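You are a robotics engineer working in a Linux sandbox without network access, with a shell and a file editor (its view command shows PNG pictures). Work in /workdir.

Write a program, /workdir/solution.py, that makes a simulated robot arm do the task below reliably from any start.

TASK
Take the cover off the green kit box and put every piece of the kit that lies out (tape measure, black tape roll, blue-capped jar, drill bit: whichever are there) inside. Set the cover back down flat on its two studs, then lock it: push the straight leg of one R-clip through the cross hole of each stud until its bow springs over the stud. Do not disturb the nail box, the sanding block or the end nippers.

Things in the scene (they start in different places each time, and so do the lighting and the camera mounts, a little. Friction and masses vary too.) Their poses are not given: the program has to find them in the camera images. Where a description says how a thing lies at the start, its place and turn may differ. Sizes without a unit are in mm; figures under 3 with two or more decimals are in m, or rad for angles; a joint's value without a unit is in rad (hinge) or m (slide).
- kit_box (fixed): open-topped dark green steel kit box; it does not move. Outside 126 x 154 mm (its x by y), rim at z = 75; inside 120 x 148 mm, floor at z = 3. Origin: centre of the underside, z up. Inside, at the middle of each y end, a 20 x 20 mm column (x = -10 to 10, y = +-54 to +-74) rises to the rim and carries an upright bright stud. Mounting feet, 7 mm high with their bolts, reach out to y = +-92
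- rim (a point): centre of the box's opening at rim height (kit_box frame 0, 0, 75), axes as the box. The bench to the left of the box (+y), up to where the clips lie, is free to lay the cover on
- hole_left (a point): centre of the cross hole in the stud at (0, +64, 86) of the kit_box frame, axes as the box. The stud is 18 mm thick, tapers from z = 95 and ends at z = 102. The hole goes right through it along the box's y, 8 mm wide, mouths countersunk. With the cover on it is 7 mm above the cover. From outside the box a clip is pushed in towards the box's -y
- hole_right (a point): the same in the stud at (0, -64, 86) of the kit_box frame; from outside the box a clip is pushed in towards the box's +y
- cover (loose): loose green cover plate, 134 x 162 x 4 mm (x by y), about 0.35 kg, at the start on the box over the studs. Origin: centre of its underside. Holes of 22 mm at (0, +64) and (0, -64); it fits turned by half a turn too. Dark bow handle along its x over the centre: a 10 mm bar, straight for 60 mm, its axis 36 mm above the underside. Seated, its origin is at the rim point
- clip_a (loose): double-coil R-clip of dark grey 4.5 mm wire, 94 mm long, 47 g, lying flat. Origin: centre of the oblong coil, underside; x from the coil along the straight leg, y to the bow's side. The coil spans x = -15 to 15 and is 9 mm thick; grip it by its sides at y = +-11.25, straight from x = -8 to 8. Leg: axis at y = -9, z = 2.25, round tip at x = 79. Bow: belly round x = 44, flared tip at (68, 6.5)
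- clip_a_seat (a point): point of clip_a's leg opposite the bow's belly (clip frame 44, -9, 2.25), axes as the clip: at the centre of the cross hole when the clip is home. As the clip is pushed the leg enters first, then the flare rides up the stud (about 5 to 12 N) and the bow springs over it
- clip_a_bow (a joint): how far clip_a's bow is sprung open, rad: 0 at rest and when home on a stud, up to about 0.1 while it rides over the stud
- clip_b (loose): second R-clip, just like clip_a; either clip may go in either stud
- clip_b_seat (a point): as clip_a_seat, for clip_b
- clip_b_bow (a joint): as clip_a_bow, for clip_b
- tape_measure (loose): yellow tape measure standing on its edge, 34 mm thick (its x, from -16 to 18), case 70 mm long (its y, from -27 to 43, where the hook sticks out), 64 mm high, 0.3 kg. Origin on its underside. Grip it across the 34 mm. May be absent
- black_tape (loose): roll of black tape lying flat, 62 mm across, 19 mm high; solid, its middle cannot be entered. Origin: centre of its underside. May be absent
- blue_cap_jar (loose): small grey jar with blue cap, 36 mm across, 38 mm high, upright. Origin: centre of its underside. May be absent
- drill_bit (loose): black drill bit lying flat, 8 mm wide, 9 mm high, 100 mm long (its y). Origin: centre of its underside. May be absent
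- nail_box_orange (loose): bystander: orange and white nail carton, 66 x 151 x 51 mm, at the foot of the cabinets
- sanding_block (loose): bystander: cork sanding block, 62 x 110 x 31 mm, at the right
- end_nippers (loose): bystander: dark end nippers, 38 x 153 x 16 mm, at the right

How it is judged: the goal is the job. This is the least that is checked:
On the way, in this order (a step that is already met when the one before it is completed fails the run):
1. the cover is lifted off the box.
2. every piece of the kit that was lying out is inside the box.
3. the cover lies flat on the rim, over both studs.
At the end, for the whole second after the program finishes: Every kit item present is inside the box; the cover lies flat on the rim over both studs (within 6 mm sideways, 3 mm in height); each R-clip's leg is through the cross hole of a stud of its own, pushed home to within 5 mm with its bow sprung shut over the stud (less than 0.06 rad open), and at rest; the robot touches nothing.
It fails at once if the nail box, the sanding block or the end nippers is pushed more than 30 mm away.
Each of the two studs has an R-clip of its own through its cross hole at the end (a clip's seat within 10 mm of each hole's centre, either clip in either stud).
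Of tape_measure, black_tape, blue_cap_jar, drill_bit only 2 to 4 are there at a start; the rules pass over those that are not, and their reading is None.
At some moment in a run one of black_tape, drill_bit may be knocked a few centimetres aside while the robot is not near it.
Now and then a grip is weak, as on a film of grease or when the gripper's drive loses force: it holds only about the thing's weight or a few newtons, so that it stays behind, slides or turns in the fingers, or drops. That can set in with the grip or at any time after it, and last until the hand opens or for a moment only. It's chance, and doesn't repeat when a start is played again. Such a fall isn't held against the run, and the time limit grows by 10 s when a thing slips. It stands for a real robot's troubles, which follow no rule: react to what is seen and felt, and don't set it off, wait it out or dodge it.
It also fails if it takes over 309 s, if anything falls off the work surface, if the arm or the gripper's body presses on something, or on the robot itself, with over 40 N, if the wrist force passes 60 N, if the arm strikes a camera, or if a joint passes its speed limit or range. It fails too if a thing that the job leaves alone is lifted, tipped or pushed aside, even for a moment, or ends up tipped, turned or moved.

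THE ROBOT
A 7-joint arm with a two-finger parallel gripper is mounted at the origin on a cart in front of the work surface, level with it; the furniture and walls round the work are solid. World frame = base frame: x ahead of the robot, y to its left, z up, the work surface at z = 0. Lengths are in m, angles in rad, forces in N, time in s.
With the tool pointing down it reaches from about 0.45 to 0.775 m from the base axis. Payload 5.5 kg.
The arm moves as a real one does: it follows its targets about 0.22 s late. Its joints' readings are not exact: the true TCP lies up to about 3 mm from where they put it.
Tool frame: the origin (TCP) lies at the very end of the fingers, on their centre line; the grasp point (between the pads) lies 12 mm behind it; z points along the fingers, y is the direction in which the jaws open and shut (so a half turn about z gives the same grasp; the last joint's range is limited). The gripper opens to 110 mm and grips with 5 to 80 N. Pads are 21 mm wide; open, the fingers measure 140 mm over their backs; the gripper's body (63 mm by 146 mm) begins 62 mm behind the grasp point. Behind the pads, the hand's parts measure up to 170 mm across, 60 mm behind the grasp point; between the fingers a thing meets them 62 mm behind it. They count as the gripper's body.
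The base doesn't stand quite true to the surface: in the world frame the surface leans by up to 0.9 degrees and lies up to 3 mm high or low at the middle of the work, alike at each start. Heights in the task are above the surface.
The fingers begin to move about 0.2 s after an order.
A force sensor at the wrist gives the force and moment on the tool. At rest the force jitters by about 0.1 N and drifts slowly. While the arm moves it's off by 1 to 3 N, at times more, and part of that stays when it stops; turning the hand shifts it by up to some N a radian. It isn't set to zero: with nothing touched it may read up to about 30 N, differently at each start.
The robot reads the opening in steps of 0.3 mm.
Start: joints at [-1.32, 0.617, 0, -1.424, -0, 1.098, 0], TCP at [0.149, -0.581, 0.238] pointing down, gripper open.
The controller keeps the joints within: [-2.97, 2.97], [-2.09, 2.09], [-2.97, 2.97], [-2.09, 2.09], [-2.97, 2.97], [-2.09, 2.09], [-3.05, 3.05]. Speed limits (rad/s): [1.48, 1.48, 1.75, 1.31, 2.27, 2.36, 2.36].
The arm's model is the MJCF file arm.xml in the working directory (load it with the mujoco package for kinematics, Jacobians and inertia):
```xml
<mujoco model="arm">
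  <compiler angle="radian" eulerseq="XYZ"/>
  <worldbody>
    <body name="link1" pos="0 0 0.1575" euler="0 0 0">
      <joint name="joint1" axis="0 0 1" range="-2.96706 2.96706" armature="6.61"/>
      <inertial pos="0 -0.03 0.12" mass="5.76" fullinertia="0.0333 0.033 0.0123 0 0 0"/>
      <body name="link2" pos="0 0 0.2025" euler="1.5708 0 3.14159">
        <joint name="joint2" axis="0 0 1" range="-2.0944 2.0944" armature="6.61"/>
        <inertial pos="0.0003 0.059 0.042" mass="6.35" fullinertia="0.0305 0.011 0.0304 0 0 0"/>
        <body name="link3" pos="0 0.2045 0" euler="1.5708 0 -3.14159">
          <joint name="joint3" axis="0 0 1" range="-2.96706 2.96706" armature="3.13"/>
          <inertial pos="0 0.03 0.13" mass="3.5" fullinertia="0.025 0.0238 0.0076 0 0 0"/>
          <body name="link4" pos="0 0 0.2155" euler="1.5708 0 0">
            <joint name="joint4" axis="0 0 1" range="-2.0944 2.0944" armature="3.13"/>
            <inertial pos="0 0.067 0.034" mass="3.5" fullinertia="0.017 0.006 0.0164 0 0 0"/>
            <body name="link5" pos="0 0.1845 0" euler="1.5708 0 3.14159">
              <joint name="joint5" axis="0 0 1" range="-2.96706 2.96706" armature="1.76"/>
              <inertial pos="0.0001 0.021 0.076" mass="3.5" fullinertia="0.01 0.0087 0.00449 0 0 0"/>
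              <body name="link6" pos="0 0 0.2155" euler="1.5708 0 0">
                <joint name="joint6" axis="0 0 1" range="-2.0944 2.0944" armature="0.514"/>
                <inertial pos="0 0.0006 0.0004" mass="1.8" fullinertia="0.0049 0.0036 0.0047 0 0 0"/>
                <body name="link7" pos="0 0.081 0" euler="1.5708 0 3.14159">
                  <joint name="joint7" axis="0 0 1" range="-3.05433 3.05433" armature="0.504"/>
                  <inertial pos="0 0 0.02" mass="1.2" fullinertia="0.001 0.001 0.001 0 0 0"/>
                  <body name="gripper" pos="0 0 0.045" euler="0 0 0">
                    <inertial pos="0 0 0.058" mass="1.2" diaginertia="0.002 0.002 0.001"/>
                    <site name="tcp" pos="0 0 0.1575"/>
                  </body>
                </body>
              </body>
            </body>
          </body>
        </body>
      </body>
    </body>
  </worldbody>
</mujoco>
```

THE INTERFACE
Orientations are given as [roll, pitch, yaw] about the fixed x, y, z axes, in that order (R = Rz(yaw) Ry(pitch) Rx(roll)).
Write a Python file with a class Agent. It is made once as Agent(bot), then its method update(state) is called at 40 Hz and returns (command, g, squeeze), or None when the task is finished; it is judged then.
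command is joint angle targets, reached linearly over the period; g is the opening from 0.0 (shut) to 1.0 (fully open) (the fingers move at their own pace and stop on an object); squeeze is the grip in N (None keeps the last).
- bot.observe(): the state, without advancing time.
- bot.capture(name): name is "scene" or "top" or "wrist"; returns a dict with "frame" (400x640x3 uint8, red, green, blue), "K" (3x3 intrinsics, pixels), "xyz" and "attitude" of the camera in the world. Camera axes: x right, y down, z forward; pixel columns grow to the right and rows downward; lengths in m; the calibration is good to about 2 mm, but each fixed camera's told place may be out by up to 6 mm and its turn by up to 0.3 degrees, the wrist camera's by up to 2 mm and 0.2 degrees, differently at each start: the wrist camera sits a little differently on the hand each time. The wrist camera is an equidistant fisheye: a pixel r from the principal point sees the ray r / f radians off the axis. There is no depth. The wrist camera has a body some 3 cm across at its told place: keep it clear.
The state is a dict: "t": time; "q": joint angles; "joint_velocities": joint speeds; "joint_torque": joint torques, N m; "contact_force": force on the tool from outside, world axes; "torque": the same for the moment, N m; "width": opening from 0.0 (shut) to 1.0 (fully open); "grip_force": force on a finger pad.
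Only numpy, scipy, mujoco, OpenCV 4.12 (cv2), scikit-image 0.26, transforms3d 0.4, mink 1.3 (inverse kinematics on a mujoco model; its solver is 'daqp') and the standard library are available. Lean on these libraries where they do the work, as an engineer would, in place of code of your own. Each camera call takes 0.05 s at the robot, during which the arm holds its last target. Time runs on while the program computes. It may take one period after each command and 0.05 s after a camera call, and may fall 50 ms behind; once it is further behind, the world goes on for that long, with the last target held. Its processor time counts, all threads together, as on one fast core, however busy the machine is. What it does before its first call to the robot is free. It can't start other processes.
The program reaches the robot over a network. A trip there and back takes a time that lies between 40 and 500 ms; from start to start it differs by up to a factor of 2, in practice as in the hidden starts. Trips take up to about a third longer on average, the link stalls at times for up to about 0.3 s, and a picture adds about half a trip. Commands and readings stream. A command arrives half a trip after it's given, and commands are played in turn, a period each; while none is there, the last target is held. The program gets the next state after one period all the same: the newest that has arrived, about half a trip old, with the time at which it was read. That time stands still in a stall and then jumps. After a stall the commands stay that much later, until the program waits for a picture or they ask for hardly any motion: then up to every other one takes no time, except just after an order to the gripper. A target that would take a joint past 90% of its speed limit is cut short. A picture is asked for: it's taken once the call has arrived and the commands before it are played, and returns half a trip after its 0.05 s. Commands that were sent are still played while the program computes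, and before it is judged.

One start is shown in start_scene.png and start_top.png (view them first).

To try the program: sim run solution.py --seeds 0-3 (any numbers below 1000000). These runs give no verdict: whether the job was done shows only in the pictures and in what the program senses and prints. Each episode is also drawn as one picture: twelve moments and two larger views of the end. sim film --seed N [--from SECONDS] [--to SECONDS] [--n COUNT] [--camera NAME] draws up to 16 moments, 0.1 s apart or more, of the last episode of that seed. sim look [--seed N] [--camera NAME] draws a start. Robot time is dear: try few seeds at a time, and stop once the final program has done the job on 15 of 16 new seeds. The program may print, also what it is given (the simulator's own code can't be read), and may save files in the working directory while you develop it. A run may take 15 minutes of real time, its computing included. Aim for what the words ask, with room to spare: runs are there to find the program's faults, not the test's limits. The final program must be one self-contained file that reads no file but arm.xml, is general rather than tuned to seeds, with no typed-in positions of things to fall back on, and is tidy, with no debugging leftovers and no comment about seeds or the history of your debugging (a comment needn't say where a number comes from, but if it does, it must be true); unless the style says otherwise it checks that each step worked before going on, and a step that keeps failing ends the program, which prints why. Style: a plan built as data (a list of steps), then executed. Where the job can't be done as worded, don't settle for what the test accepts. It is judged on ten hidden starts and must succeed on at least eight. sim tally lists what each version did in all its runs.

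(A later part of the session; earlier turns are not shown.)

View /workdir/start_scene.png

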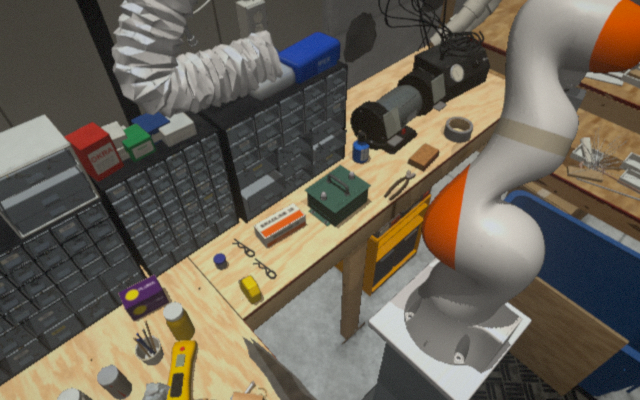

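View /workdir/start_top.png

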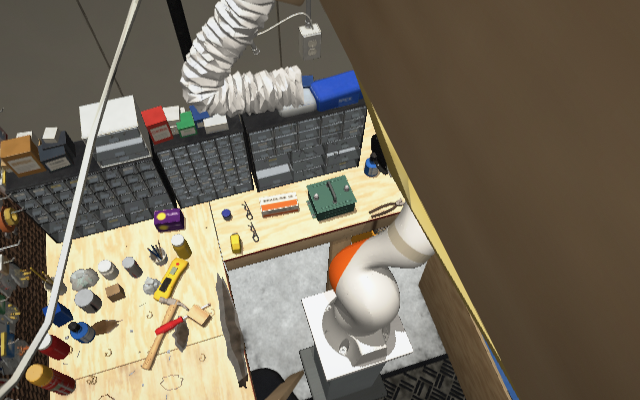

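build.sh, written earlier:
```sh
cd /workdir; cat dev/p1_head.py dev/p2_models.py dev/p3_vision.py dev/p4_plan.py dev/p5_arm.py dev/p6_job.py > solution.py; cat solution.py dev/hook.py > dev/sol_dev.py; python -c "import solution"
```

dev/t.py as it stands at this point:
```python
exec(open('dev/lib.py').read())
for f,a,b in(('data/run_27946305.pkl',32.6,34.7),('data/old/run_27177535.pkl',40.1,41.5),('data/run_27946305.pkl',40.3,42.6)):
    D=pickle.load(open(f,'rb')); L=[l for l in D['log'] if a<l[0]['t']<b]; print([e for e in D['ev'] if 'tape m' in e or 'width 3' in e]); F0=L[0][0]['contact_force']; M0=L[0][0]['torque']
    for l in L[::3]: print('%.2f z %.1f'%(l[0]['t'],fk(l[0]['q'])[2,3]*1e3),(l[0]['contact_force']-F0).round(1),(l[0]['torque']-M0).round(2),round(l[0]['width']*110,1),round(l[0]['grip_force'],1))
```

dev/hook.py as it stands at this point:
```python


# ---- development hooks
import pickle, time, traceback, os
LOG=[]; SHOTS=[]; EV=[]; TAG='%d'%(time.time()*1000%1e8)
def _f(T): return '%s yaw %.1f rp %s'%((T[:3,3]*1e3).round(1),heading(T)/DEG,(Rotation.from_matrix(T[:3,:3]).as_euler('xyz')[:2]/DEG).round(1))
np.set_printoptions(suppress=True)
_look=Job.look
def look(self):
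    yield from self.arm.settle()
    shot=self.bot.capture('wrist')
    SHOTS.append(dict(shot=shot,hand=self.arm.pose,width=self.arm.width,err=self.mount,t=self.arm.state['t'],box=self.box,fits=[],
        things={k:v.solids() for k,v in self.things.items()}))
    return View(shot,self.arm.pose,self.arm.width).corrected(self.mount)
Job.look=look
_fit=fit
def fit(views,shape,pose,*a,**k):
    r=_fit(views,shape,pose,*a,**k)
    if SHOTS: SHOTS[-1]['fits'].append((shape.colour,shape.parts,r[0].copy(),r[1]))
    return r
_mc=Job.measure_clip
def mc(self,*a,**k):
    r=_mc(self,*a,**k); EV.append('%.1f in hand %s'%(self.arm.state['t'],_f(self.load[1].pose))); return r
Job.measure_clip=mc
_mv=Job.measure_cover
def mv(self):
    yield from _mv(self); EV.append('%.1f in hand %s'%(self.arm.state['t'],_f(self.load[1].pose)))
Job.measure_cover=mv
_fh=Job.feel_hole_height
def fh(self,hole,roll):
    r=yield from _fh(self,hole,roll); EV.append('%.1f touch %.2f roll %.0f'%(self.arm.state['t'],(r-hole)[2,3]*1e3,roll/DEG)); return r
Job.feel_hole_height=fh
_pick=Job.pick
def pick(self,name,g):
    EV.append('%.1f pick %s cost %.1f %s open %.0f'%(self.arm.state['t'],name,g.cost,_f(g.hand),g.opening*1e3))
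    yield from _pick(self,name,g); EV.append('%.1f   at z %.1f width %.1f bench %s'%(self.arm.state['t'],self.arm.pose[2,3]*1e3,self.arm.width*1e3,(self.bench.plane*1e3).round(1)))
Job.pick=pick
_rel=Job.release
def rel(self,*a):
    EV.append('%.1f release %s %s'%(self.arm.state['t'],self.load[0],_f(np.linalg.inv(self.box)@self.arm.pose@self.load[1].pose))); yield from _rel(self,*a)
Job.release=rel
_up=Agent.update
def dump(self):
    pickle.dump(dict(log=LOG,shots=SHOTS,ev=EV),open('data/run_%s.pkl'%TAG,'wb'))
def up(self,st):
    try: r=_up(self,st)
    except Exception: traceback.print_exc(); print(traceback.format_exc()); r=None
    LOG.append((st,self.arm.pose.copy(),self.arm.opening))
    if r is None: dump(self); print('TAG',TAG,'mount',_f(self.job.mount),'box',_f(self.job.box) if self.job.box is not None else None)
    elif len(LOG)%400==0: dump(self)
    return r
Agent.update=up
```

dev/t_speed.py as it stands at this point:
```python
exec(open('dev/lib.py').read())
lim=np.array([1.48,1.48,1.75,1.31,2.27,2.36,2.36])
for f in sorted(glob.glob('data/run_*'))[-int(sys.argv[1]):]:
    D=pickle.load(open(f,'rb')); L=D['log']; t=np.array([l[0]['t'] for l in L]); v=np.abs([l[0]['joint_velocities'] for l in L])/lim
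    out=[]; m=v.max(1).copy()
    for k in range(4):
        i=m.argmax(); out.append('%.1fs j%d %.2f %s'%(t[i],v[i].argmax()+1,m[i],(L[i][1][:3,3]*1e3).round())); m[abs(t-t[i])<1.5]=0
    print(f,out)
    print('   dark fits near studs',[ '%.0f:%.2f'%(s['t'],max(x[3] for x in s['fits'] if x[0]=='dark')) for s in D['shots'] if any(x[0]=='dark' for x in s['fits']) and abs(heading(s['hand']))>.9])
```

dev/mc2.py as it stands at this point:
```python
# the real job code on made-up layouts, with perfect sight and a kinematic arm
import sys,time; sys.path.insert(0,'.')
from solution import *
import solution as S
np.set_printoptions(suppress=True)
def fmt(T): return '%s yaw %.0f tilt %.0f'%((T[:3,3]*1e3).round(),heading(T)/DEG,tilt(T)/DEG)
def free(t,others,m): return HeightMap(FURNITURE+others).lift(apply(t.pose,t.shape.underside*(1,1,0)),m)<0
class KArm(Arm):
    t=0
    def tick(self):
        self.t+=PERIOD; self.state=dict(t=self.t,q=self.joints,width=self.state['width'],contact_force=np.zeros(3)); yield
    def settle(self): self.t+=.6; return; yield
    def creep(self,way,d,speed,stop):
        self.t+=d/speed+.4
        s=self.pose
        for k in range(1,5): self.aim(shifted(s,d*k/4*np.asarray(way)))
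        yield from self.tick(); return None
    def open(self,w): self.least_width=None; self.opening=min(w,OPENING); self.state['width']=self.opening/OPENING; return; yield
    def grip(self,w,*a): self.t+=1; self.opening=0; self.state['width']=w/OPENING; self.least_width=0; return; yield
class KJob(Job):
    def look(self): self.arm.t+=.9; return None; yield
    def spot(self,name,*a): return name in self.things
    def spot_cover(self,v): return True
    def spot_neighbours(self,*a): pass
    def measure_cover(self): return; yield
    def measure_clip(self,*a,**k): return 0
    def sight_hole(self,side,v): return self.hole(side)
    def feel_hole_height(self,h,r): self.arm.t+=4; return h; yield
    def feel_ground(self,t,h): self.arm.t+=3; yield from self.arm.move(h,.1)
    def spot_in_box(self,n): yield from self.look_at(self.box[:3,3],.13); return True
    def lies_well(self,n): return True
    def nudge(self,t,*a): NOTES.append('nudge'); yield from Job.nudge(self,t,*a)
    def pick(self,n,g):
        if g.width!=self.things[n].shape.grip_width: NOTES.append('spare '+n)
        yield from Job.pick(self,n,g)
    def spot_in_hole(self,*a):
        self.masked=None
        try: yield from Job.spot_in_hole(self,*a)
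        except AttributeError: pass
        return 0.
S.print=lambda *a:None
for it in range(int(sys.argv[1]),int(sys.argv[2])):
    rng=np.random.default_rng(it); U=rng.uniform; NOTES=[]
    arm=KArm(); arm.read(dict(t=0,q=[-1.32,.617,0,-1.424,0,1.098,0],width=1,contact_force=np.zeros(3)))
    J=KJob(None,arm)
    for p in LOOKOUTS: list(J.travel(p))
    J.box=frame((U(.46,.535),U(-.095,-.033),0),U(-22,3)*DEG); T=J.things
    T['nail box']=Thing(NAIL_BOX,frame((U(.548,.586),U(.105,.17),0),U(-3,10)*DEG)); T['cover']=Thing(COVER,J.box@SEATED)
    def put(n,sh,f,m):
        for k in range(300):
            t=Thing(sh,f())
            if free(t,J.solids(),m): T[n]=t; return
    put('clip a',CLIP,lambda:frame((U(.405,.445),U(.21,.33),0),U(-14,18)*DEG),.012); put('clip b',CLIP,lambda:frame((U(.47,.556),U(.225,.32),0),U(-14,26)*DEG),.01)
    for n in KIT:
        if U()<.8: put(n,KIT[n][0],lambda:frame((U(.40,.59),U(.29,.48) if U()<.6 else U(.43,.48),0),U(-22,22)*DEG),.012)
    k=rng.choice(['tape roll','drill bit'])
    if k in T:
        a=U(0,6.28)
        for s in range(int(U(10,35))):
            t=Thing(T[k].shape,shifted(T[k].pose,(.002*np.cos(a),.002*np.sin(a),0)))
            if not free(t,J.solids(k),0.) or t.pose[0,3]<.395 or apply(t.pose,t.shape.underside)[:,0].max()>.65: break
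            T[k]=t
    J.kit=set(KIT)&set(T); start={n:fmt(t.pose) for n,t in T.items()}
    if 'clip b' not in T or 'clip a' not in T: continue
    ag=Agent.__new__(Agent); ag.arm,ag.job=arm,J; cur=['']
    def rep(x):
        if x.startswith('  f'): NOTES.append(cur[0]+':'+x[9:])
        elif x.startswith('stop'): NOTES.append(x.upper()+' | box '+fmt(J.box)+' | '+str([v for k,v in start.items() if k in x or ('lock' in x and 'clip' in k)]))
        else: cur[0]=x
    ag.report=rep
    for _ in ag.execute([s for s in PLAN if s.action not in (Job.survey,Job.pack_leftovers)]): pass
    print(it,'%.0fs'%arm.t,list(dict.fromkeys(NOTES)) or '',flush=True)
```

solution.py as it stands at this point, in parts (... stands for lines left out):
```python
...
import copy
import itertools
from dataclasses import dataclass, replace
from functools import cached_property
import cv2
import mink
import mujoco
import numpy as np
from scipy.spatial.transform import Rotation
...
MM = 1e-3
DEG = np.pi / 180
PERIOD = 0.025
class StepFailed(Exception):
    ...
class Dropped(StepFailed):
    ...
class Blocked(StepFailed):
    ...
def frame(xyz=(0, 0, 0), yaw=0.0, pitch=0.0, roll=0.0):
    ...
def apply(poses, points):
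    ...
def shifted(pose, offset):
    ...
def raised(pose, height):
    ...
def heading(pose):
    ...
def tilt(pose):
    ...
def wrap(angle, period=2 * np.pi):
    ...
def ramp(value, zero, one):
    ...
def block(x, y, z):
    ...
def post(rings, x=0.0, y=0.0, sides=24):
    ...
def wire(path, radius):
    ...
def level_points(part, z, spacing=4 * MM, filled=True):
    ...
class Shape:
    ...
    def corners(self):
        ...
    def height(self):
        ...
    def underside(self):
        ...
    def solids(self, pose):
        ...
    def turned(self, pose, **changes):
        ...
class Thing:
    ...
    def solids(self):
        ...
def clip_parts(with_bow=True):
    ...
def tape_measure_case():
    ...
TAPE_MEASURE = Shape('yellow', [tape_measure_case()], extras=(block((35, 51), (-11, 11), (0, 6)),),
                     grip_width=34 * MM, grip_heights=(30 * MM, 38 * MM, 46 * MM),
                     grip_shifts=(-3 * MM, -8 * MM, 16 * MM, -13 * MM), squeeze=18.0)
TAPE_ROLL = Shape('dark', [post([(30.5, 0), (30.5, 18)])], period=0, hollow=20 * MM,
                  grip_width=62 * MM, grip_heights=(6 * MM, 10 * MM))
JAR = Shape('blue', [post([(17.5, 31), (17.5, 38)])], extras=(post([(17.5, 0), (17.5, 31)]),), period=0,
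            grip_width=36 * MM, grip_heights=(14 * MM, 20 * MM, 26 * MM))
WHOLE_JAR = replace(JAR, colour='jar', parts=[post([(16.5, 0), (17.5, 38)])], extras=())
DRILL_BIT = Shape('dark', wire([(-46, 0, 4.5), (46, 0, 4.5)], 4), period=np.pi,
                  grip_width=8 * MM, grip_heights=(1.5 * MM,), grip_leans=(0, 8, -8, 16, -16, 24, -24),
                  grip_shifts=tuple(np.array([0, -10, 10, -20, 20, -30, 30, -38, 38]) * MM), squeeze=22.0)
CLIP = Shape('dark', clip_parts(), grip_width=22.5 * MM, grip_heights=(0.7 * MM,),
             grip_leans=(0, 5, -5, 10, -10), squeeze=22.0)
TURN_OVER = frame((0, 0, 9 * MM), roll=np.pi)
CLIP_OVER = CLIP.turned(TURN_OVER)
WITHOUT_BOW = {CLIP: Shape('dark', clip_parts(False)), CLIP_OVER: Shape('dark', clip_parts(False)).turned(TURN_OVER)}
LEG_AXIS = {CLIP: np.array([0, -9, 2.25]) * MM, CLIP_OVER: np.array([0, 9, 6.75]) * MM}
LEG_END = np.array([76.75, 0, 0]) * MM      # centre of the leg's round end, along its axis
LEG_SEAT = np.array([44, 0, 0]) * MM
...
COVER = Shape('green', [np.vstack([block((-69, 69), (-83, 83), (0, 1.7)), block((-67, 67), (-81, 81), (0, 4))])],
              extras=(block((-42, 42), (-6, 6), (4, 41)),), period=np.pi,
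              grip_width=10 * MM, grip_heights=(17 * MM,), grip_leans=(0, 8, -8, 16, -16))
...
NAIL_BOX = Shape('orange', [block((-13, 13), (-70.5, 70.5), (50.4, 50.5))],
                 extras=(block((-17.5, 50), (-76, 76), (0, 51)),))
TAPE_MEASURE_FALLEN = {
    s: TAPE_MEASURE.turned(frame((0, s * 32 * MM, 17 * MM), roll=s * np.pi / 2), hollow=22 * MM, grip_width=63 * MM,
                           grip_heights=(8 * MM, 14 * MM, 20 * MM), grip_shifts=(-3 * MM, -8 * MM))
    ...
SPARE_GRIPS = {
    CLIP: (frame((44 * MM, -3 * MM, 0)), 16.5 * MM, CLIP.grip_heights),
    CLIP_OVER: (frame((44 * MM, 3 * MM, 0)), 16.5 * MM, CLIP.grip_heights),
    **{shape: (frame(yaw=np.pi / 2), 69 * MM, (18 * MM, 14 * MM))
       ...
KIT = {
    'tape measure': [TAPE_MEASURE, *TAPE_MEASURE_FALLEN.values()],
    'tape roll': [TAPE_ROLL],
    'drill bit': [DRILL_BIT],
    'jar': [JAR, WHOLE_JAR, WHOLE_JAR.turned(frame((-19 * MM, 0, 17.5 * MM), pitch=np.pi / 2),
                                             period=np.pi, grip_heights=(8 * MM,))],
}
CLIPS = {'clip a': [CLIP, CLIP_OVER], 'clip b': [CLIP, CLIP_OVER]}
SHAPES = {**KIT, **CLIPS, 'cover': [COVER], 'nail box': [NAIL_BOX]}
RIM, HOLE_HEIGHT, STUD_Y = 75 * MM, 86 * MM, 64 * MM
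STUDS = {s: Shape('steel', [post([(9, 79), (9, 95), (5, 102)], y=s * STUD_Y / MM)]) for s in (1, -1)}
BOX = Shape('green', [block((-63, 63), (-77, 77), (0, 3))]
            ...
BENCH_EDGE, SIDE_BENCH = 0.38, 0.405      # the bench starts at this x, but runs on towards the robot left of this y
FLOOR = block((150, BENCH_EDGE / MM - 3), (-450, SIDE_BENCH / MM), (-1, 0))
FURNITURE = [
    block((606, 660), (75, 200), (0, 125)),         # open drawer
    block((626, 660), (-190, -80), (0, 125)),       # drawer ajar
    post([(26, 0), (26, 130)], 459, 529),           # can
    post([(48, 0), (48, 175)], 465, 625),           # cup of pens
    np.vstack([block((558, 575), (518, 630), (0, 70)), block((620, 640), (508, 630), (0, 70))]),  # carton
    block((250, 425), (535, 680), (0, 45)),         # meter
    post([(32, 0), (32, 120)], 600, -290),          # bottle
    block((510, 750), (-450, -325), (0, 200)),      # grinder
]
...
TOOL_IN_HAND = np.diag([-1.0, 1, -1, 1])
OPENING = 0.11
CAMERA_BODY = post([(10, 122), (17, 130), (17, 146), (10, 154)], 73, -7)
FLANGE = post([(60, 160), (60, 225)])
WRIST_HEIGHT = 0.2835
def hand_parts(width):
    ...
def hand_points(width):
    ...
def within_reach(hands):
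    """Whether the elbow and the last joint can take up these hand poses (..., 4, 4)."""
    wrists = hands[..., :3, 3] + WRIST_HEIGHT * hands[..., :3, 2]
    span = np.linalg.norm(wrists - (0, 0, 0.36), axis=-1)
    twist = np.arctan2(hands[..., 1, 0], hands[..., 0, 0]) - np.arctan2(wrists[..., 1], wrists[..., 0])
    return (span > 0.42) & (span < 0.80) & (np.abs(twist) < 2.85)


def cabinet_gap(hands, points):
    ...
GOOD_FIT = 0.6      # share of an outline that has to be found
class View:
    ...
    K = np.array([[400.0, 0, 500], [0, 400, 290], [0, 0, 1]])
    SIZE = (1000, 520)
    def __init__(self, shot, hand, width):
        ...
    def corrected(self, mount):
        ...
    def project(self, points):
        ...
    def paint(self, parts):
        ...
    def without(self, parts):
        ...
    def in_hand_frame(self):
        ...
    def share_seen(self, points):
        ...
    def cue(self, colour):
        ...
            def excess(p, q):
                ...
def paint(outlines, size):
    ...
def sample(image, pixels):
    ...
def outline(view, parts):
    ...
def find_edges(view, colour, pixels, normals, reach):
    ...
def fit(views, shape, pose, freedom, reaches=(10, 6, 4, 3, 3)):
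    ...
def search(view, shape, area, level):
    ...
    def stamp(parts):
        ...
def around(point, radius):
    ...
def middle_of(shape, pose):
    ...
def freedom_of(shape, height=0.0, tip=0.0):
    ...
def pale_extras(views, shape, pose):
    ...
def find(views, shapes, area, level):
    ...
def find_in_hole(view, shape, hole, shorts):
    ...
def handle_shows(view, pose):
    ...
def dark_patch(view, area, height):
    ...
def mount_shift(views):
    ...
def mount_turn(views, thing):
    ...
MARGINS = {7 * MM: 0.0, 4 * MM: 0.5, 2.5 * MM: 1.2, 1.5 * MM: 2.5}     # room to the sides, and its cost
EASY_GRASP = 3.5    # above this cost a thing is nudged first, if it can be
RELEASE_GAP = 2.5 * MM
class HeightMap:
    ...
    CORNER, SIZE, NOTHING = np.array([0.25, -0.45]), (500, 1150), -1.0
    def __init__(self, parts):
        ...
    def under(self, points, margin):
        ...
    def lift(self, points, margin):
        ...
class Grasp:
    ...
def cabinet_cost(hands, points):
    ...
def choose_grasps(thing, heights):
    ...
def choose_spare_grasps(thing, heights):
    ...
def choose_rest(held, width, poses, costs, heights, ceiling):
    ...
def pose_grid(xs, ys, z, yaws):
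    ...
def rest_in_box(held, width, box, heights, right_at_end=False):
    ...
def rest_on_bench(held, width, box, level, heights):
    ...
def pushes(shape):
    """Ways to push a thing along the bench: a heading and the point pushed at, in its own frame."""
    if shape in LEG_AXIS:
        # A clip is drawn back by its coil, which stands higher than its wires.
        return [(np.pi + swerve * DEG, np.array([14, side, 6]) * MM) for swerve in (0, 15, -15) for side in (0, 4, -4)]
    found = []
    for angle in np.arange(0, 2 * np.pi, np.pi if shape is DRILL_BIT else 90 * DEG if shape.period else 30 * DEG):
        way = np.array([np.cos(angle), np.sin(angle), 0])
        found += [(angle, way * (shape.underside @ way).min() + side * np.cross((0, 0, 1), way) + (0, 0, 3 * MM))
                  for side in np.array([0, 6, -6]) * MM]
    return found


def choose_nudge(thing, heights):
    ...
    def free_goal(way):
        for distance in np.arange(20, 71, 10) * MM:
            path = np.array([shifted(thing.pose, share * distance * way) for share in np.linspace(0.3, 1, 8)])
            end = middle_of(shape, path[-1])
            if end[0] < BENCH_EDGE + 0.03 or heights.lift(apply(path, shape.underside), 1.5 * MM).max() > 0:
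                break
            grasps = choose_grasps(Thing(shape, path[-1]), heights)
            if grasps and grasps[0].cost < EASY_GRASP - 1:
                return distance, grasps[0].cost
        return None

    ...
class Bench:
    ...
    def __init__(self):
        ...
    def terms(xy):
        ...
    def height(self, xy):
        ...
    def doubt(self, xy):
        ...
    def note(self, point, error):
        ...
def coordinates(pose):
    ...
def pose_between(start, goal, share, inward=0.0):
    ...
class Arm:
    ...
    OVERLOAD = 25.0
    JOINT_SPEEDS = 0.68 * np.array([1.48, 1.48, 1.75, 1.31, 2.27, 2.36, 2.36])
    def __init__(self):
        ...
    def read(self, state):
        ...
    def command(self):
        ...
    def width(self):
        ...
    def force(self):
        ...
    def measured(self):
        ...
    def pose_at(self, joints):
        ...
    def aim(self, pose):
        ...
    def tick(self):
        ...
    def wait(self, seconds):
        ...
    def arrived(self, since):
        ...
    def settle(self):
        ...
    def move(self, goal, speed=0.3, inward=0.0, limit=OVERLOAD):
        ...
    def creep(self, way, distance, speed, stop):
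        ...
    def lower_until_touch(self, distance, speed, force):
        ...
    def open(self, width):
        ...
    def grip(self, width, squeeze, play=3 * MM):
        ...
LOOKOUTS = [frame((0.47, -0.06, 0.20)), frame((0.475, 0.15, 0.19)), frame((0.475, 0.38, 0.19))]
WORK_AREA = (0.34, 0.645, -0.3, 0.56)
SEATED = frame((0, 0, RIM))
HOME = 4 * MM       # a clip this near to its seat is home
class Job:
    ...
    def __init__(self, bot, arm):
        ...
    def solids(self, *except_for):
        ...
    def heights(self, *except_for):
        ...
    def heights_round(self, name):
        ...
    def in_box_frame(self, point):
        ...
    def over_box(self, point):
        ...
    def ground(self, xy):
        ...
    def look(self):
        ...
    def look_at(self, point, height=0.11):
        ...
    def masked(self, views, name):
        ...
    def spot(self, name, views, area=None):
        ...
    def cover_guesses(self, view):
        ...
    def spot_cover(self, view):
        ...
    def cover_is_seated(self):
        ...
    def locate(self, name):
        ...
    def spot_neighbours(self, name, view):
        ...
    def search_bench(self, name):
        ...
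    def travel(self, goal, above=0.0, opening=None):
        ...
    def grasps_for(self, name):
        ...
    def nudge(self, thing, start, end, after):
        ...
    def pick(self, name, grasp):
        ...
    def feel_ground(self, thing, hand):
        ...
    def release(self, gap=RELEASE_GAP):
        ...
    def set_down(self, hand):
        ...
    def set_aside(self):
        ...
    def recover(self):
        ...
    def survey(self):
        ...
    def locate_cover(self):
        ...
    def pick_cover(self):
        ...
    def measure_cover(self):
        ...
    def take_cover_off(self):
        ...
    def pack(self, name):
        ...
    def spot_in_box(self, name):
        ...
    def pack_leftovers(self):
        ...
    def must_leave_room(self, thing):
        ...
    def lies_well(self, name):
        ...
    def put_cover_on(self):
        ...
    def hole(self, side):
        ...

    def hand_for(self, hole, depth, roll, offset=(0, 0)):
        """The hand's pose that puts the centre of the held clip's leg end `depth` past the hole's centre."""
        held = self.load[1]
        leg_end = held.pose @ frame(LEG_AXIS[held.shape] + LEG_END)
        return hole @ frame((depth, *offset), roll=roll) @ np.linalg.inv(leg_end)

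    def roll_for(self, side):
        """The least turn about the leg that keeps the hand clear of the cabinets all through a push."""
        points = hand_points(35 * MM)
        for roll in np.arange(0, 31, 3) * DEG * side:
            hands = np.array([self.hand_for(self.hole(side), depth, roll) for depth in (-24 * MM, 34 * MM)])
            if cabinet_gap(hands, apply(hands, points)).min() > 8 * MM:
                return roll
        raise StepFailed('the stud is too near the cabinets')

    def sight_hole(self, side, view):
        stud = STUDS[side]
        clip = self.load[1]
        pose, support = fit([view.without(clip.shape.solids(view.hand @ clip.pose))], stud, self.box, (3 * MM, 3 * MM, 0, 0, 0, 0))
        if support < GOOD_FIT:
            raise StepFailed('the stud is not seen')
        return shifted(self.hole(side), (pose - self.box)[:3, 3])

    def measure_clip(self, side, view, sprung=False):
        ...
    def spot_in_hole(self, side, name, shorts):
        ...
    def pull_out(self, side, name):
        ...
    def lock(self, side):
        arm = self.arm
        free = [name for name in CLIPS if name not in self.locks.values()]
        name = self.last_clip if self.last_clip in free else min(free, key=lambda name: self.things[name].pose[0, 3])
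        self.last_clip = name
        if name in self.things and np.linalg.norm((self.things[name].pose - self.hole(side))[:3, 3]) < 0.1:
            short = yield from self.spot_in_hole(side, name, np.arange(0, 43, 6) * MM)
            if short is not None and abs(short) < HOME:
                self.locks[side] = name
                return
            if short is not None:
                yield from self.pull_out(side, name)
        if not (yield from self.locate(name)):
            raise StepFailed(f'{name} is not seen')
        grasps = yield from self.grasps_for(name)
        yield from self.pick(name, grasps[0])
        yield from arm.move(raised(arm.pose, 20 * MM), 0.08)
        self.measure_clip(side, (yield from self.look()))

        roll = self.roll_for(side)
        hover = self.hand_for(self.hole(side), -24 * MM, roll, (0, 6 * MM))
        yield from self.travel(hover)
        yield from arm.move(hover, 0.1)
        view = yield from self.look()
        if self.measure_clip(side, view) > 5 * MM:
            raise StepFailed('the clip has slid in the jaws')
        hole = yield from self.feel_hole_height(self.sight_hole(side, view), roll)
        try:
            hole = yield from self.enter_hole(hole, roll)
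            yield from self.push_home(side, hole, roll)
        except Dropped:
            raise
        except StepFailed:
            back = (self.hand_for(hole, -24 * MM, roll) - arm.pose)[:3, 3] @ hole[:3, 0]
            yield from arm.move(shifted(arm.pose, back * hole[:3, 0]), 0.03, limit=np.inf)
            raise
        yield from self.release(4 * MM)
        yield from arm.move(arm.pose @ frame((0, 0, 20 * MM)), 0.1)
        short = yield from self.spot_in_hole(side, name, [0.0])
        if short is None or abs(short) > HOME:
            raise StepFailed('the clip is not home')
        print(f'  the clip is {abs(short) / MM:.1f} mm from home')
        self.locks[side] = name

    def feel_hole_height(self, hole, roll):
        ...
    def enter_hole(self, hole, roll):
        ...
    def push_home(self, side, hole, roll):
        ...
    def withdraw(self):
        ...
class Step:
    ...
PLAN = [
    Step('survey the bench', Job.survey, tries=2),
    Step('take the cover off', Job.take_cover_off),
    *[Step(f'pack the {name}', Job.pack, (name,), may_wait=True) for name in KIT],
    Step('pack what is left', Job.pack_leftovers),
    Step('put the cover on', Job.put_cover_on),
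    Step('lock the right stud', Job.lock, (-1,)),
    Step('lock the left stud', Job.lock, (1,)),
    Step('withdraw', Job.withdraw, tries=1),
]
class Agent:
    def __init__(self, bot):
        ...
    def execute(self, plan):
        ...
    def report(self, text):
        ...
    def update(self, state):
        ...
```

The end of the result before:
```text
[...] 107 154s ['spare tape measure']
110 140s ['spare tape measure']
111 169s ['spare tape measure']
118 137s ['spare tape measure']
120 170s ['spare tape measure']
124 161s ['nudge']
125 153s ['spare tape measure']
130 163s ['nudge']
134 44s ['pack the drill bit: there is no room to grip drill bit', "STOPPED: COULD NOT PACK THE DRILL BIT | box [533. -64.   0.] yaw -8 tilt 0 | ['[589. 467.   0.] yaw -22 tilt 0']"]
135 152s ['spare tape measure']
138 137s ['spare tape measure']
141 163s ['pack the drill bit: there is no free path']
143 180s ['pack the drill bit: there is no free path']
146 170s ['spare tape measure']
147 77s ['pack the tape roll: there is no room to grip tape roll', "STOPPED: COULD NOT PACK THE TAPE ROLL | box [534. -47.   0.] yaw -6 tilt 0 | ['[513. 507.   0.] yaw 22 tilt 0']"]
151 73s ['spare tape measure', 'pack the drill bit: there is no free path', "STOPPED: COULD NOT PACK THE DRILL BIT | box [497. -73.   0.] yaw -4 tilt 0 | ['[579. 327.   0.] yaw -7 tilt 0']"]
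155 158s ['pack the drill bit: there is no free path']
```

```bash
cd /workdir && python - <<'E'
exec(open('dev/lib.py').read())
ims=[]
for tag,ts in (('33946800',(5.8,)),('32630136',(136.8,159.8)),('31966748',(119,))):
    D=pickle.load(open('data/run_%s.pkl'%tag,'rb'))
    for t in ts:
        s=min(D['shots'],key=lambda s:abs(s['t']-t)); v=View(s['shot'],s['hand'],s['width']).corrected(D['shots'][-1]['err'])
        im=draw(v,[],1,[FURNITURE[0]]); im=(255*(im/255.)**.7).astype('u1'); ims.append(im); print(fmt(s['hand']))
tile(ims,2,'pics/a.png')
for f in sorted(glob.glob('data/run_*'))+sorted(glob.glob('data/old/run_*')):
    D=pickle.load(open(f,'rb'))
    if D['shots'][-1].get('box') is not None: print(fmt(D['shots'][-1]['box']))
E
```

View /workdir/pics/a.png

```text
[475. 150. 190.] yaw 0.0 rp [0. 0.]
[503.3 268.6 127.7] yaw 0.0 rp [0. 0.]
[538.5  67.2  83.6] yaw -109.0 rp [3. 0.]
[570.1  61.3  86.7] yaw -105.6 rp [21.   0.1]
[506.2 -68.8  -0.5] yaw -14.1 rp [0. 0.]
[527.9 -61.   -1. ] yaw -15.4 rp [0. 0.]
[482.8 -57.5  -0.3] yaw -18.7 rp [0. 0.]
[531.7 -38.5  -1. ] yaw 0.3 rp [0. 0.]
[531.7 -38.5  -1. ] yaw 0.3 rp [0. 0.]
[490.1 -51.8  -0.3] yaw -18.6 rp [0. 0.]
[497.3 -90.7  -0.5] yaw -13.5 rp [0. 0.]
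[482.8 -57.5  -0.3] yaw -18.7 rp [0. 0.]
[491.5 -79.4  -0.5] yaw -14.7 rp [0. 0.]
[496.5 -74.3  -0.5] yaw -17.1 rp [0. 0.]
[463.3 -42.2  -0.4] yaw -19.8 rp [0. 0.]
[519.7 -73.5  -0.8] yaw -16.4 rp [0. 0.]
[497.2 -90.7  -0.5] yaw -13.5 rp [0. 0.]
[527.9 -61.   -1. ] yaw -15.4 rp [0. 0.]
[531.6 -38.6  -1.1] yaw 0.1 rp [0. 0.]
[490.1 -51.8  -0.3] yaw -18.6 rp [0. 0.]
[515.9 -73.6  -1.1] yaw -7.7 rp [0. 0.]
[494.  -85.7  -0.2] yaw -12.3 rp [0. 0.]
[497.3 -90.6  -0.5] yaw -13.5 rp [0. 0.]
```

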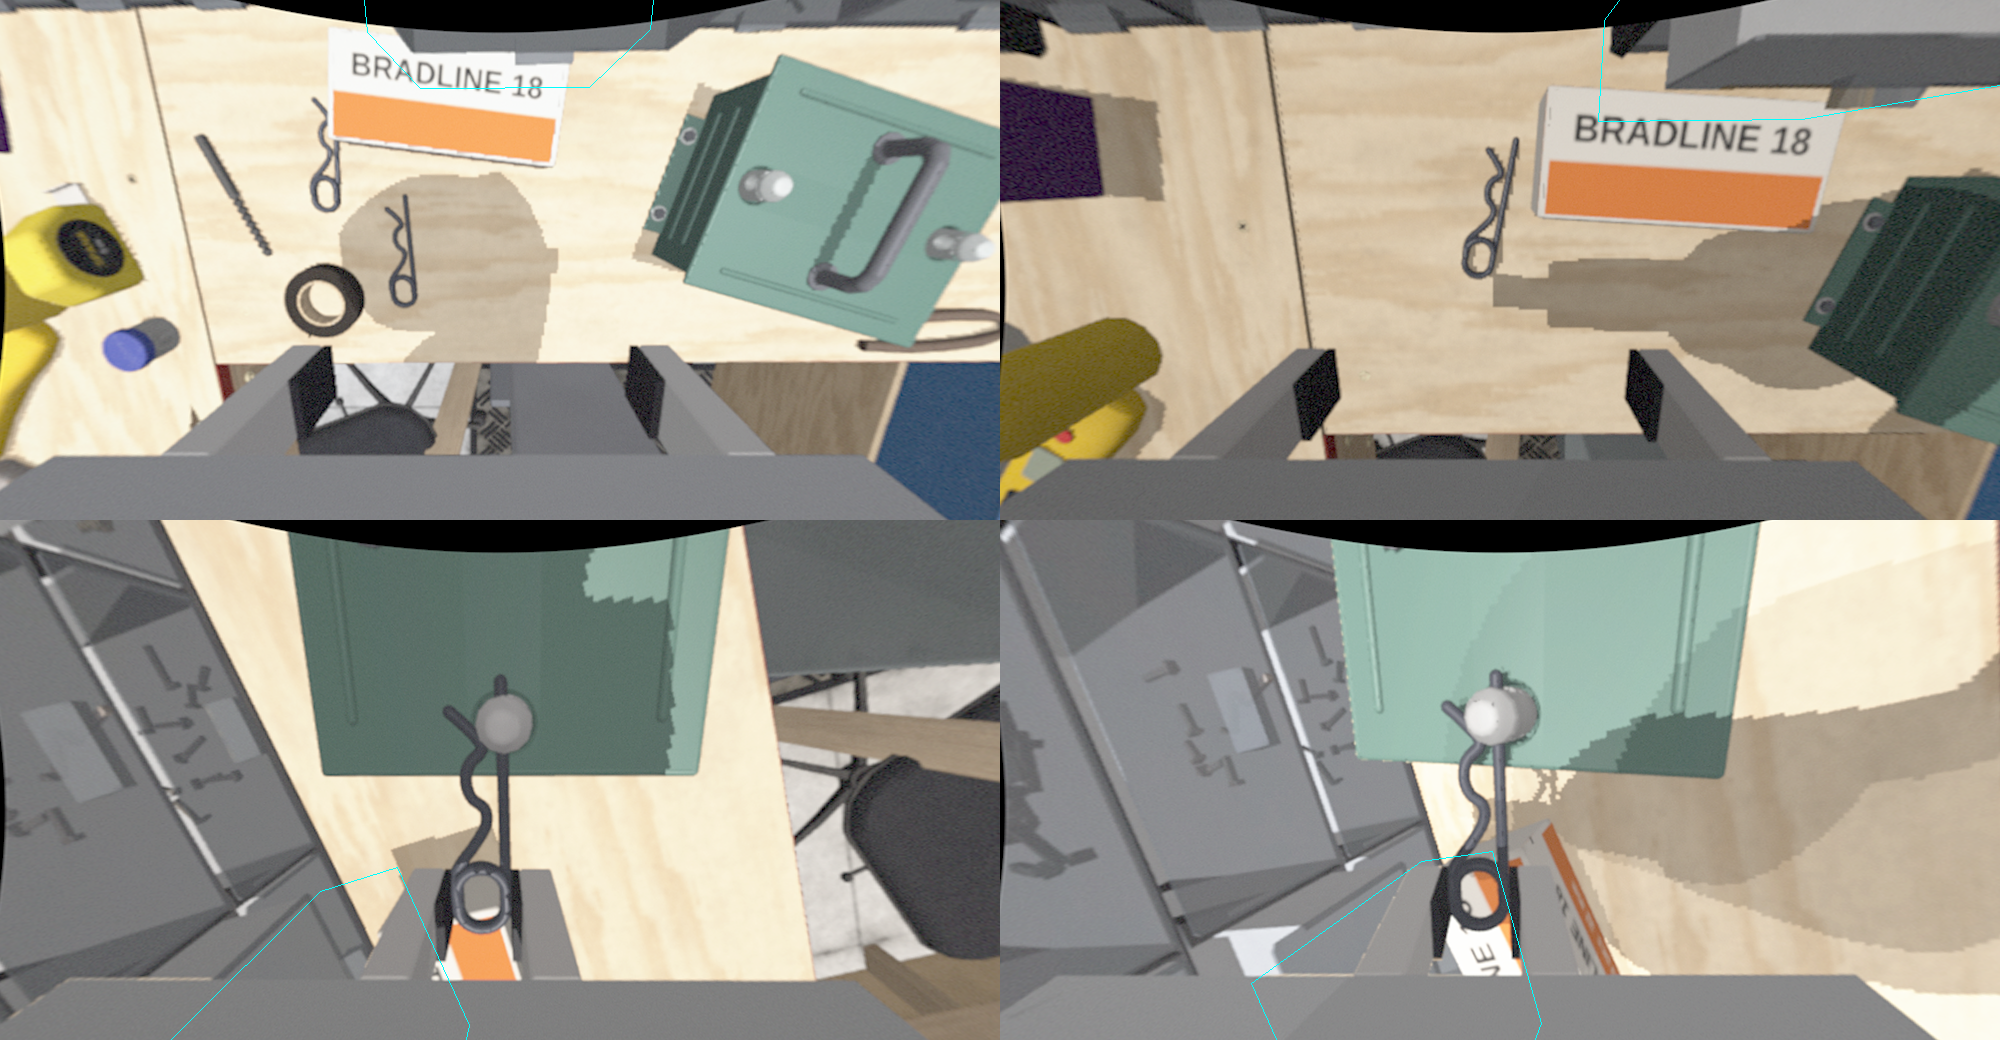

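```bash
cd /workdir && cat > dev/dbg.py <<'E'
import sys
src=open('dev/mc2.py').read()
src=src.replace("S.print=lambda *a:None","""S.print=lambda *a:None
_tr=Job.travel
def tr(self,goal,above=0.,opening=None):
    try: yield from _tr(self,goal,above,opening)
    except StepFailed as e:
        print(' travel',fmt(self.arm.pose),'->',fmt(goal),e,self.load and fmt(self.load[1].pose))
        pts=hand_points(self.arm.width)
        if self.load: pts=np.vstack([pts,apply(raised(self.load[1].pose,-.01),self.load[1].shape.underside)])
        s,e=coordinates(self.arm.pose),coordinates(goal); h=self.heights()
        for inw in (0,.03,-.03,.075):
            H=np.array([pose_between(s,e,k,inw) for k in np.linspace(0,1,11)]); pl=apply(H,pts); c=max((H[:,2,3]+h.lift(pl,.012)).max(),.03); H[:,2,3]=c
            print('   ',inw,round(c,3),within_reach(H).astype(int),(cabinet_gap(H,pl)*1e3).round())
        raise
Job.travel=tr""").replace("    print(it,","    print({n:fmt(t.pose) for n,t in T.items()})\n    print(it,").replace("for it in range(int(sys.argv[1]),int(sys.argv[2])):","for it in map(int,sys.argv[1:]):")
exec(src)
E
python dev/dbg.py 1 151 23 10 106 134 147 2>&1 | awk '!s[$0]++' | cut -c1-420
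```

```text
 travel [487.  -7.  32.] yaw -18 tilt 16 -> [448. -36. 130.] yaw 0 tilt 0 there is no free path None
    0 0.088 [0 0 0 1 1 1 1 1 1 1 1] [102. 102. 101. 101. 100. 100. 100. 100.  99.  99. 100.]
    0.03 0.089 [0 0 0 0 0 0 0 0 1 1 1] [102. 111. 119. 125. 129. 130. 128. 124. 117. 109. 100.]
    -0.03 0.112 [0 1 1 1 1 1 1 1 1 1 1] [102.  92.  84.  76.  72.  70.  71.  75.  82.  90. 100.]
    0.075 0.09 [0 0 0 0 0 0 0 0 0 1 1] [102. 125. 145. 161. 172. 175. 171. 160. 144. 123. 100.]
{'nail box': '[584. 125.   0.] yaw 3 tilt 0', 'clip a': '[438. 259.   0.] yaw 4 tilt 0', 'clip b': '[472. 297.   0.] yaw 8 tilt 0', 'jar': '[408. 377.   0.] yaw -19 tilt 0', 'cover': '[451. 149.   1.] yaw -80 tilt 0', 'tape measure': '[468. -62.   3.] yaw -18 tilt 0', 'tape roll': '[498. -17.   3.] yaw 57 tilt 0', 'drill bit': '[506. -13.  21.] yaw -18 tilt 0'}
1 66s ['pack the drill bit: there is no free path', "STOPPED: COULD NOT PACK THE DRILL BIT | box [498. -36.   0.] yaw -18 tilt 0 | ['[586. 466.   0.] yaw 2 tilt 0']"]
 travel [482. -98.  32.] yaw -4 tilt 16 -> [447. -73. 130.] yaw 0 tilt 0 there is no free path None
    0 0.114 [0 0 1 1 1 1 1 1 1 1 1] [104. 103. 103. 102. 102. 102. 101. 101. 101. 101. 101.]
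    0.03 0.114 [0 0 0 0 0 0 0 0 1 1 1] [104. 113. 120. 127. 131. 132. 130. 126. 119. 110. 101.]
    -0.03 0.114 [0 1 1 1 1 1 1 1 1 1 1] [104.  94.  85.  78.  74.  72.  73.  77.  84.  92. 101.]
    0.075 0.114 [0 0 0 0 0 0 0 0 0 1 1] [104. 126. 147. 163. 173. 177. 173. 162. 145. 124. 101.]
{'nail box': '[574. 136.   0.] yaw 3 tilt 0', 'clip a': '[405. 319.   0.] yaw -0 tilt 0', 'clip b': '[511. 228.   0.] yaw 24 tilt 0', 'jar': '[517. 295.   0.] yaw -9 tilt 0', 'cover': '[457. 127.   1.] yaw -10 tilt 0', 'tape measure': '[502. -41.   3.] yaw -4 tilt 0', 'tape roll': '[495. -93.   3.] yaw 146 tilt 0', 'drill bit': '[492. -98.  21.] yaw -4 tilt 0'}
151 73s ['spare tape measure', 'pack the drill bit: there is no free path', "STOPPED: COULD NOT PACK THE DRILL BIT | box [497. -73.   0.] yaw -4 tilt 0 | ['[579. 327.   0.] yaw -7 tilt 0']"]
 travel [429. 463.   4.] yaw 15 tilt 16 -> [485. -72.  31.] yaw -19 tilt 16 there is no free path [ 18.   0. -10.] yaw -0 tilt 16
    0 0.127 [1 1 1 1 1 1 0 0 0 0 0] [155. 148. 142. 136. 130. 108. 103.  98.  93.  88.  84.]
    0.03 0.127 [1 1 1 1 1 0 0 0 0 0 0] [155. 158. 160. 160. 158. 138. 131. 122. 110.  97.  84.]
    -0.03 0.127 [1 1 1 1 1 1 1 1 1 0 0] [155. 139. 124. 111. 101.  78.  74.  73.  75.  79.  84.]
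    0.075 0.1 [1 1 1 1 0 0 0 0 0 0 0] [155. 171. 186. 196. 201. 183. 174. 158. 137. 111.  84.]
{'nail box': '[552. 147.   0.] yaw 8 tilt 0', 'tape measure': '[503. -16.   3.] yaw -19 tilt 0', 'tape roll': '[500. -72.   3.] yaw 71 tilt 0', 'drill bit': '[505. -66.  21.] yaw -19 tilt 0', 'cover': '[512. -55.  76.] yaw -19 tilt 0', 'clip a': '[ 469. -154.   84.] yaw 71 tilt 0', 'clip b': '[555.  43.  87.] yaw -109 tilt 18'}
23 160s ['pack the drill bit: there is no free path']
{'nail box': '[554. 138.   0.] yaw -1 tilt 0', 'clip a': '[433. 311.   0.] yaw -0 tilt 0', 'clip b': '[552. 303.   0.] yaw -0 tilt 0', 'drill bit': '[589. 322.   0.] yaw -10 tilt 0', 'cover': '[445. 113.   1.] yaw -0 tilt 0', 'tape measure': '[511. -48.   3.] yaw -1 tilt 0', 'tape roll': '[ 528. -100.    3.] yaw 74 tilt 0', 'jar': '[ 540. -110.   21.] yaw 89 tilt 0'}
10 76s ['pack the drill bit: there is no room to grip drill bit', "STOPPED: COULD NOT PACK THE DRILL BIT | box [532. -82.   0.] yaw -1 tilt 0 | ['[589. 322.   0.] yaw -10 tilt 0']"]
{'nail box': '[566. 168.   0.] yaw -1 tilt 0', 'clip a': '[418. 233.   0.] yaw -4 tilt 0', 'clip b': '[475. 285.   0.] yaw -11 tilt 0', 'drill bit': '[513. 299.   0.] yaw -4 tilt 0', 'cover': '[451. 113.   1.] yaw -0 tilt 0', 'tape roll': '[536. -76.   3.] yaw 26 tilt 0', 'jar': '[546. -67.  21.] yaw 26 tilt 0'}
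106 60s ['pack the drill bit: there is no room to grip drill bit', "STOPPED: COULD NOT PACK THE DRILL BIT | box [534. -92.   0.] yaw -19 tilt 0 | ['[513. 299.   0.] yaw -4 tilt 0']"]
{'nail box': '[578. 125.   0.] yaw 7 tilt 0', 'clip a': '[435. 289.   0.] yaw -8 tilt 0', 'clip b': '[508. 237.   0.] yaw -3 tilt 0', 'drill bit': '[589. 467.   0.] yaw -22 tilt 0', 'cover': '[445. 121.   1.] yaw 30 tilt 0', 'jar': '[535. -48.   3.] yaw 97 tilt 0'}
134 44s ['pack the drill bit: there is no room to grip drill bit', "STOPPED: COULD NOT PACK THE DRILL BIT | box [533. -64.   0.] yaw -8 tilt 0 | ['[589. 467.   0.] yaw -22 tilt 0']"]
{'nail box': '[569. 155.   0.] yaw 1 tilt 0', 'clip a': '[409. 293.   0.] yaw -1 tilt 0', 'clip b': '[536. 300.   0.] yaw -13 tilt 0', 'tape roll': '[513. 507.   0.] yaw 22 tilt 0', 'cover': '[457. 153.   1.] yaw -0 tilt 0', 'tape measure': '[517. -10.   3.] yaw -6 tilt 0', 'drill bit': '[533. -58.   3.] yaw -6 tilt 0', 'jar': '[509. -80.   3.] yaw 99 tilt 0'}
147 77s ['pack the tape roll: there is no room to grip tape roll', "STOPPED: COULD NOT PACK THE TAPE ROLL | box [534. -47.   0.] yaw -6 tilt 0 | ['[513. 507.   0.] yaw 22 tilt 0']"]
```

```bash
cd /workdir && python - <<'E'
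exec(open('dev/ed.py').read())
sub(M,"(span > 0.42) & (span < 0.80)","(np.linalg.norm(wrists[..., :2], axis=-1) > 0.418) & (span < 0.80)")
sub(P,"np.array([0, 6, -6]) * MM]","np.array([0, 6, -6, 9, -9]) * MM]")
sub(P,"""            end = middle_of(shape, path[-1])
            if end[0] < BENCH_EDGE + 0.03 or heights.lift(apply(path, shape.underside), 1.5 * MM).max() > 0:
""","""            # It may brush past what is as flat as a clip.
            blocked = heights.under(apply(path, shape.underside), 1.5 * MM).max() > thing.pose[2, 3] + 12 * MM
            if blocked or middle_of(shape, path[-1])[0] < BENCH_EDGE + 0.03:
""")
cut(J,"    def roll_for(","    def sight_hole",'''    def stance_for(self, side):
        """The least swerve of the leg in the hole, as a pose, and roll about it that keep the hand off the cabinets."""
        points, furniture = hand_points(32 * MM), HeightMap(FURNITURE)
        for gap, swerve, roll in itertools.product((8 * MM, 3 * MM), (0, 5 * DEG), np.arange(0, 37, 3) * DEG):
            hole = self.hole(side) @ frame(yaw=side * swerve)
            hands = np.array([self.hand_for(hole, depth, side * roll) for depth in (-24 * MM, 34 * MM)])
            placed = apply(hands, points)
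            if cabinet_gap(hands, placed).min() > gap and furniture.lift(placed, gap - 3 * MM).max() < 0:
                return frame(yaw=side * swerve), side * roll
        raise StepFailed('the stud is too near the cabinets')

''')
sub(J,"""        roll = self.roll_for(side)
        hover = self.hand_for(self.hole(side), -24""","""        swerve, roll = self.stance_for(side)
        hover = self.hand_for(self.hole(side) @ swerve, -24""")
sub(J,"self.sight_hole(side, view), roll)","self.sight_hole(side, view) @ swerve, roll)")
E
sh dev/build.sh; python - <<'E'
from solution import *
J=Job(None,None); J.load=('c',Thing(CLIP,frame((0,0,-.0007))))
for y in (-.04,-.065,-.09):
  print('y',y)
  for x in (.50,.51,.52,.53,.535):
    row=[]
    for yaw in (0,-8,-14,-17,-20,-22):
        J.box=frame((x,y,0),yaw*DEG)
        try:
            s,r=J.stance_for(1); hs=np.array([J.hand_for(J.hole(1)@s,d,r) for d in (-.024,.034)]); row.append('%d/%2d%s'%(round(heading(s)/DEG),round(r/DEG),' ' if within_reach(hs).all() else '!'))
        except StepFailed: row.append(' --  ')
    print(x,row)
E
```

```text
y -0.04
0.5 ['0/ 0 ', '0/ 0 ', '0/ 0 ', '0/ 6 ', '0/12 ', '0/24 ']
0.51 ['0/ 0 ', '0/ 0 ', '0/ 6 ', '0/15 ', '5/12 ', '5/30 ']
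0.52 ['0/ 0 ', '0/ 3 ', '0/15 ', '5/15 ', '5/30 ', ' --  ']
0.53 ['0/ 0 ', '0/ 9 ', '5/21 ', '5/33 ', ' --  ', ' --  ']
0.535 ['0/ 0 ', '0/12 ', '5/21 ', ' --  ', ' --  ', ' --  ']
y -0.065
0.5 ['0/ 0 ', '0/ 0 ', '0/ 0 ', '0/ 6 ', '0/12 ', '0/24 ']
0.51 ['0/ 0 ', '0/ 0 ', '0/ 6 ', '0/15 ', '5/12 ', '5/30 ']
0.52 ['0/ 0 ', '0/ 3 ', '0/15 ', '5/15 ', '5/30 ', ' --  ']
0.53 ['0/ 0 ', '0/ 9 ', '5/21 ', '5/33 ', ' --  ', ' --  ']
0.535 ['0/ 0 ', '0/12 ', '5/21 ', ' --  ', ' --  ', ' --  ']
y -0.09
0.5 ['0/ 0 ', '0/ 0 ', '0/ 0 ', '0/ 6 ', '0/12 ', '0/18 ']
0.51 ['0/ 0 ', '0/ 0 ', '0/ 6 ', '0/15 ', '0/18 ', '0/24 ']
0.52 ['0/ 0 ', '0/ 3 ', '0/15 ', '0/21 ', '0/27 ', '0/30 ']
0.53 ['0/ 0 ', '0/ 9 ', '5/21 ', '0/33 ', '0/33 ', '0/36 ']
0.535 ['0/ 0 ', '0/12 ', '0/21 ', '0/27 ', '0/33 ', '0/36 ']
```

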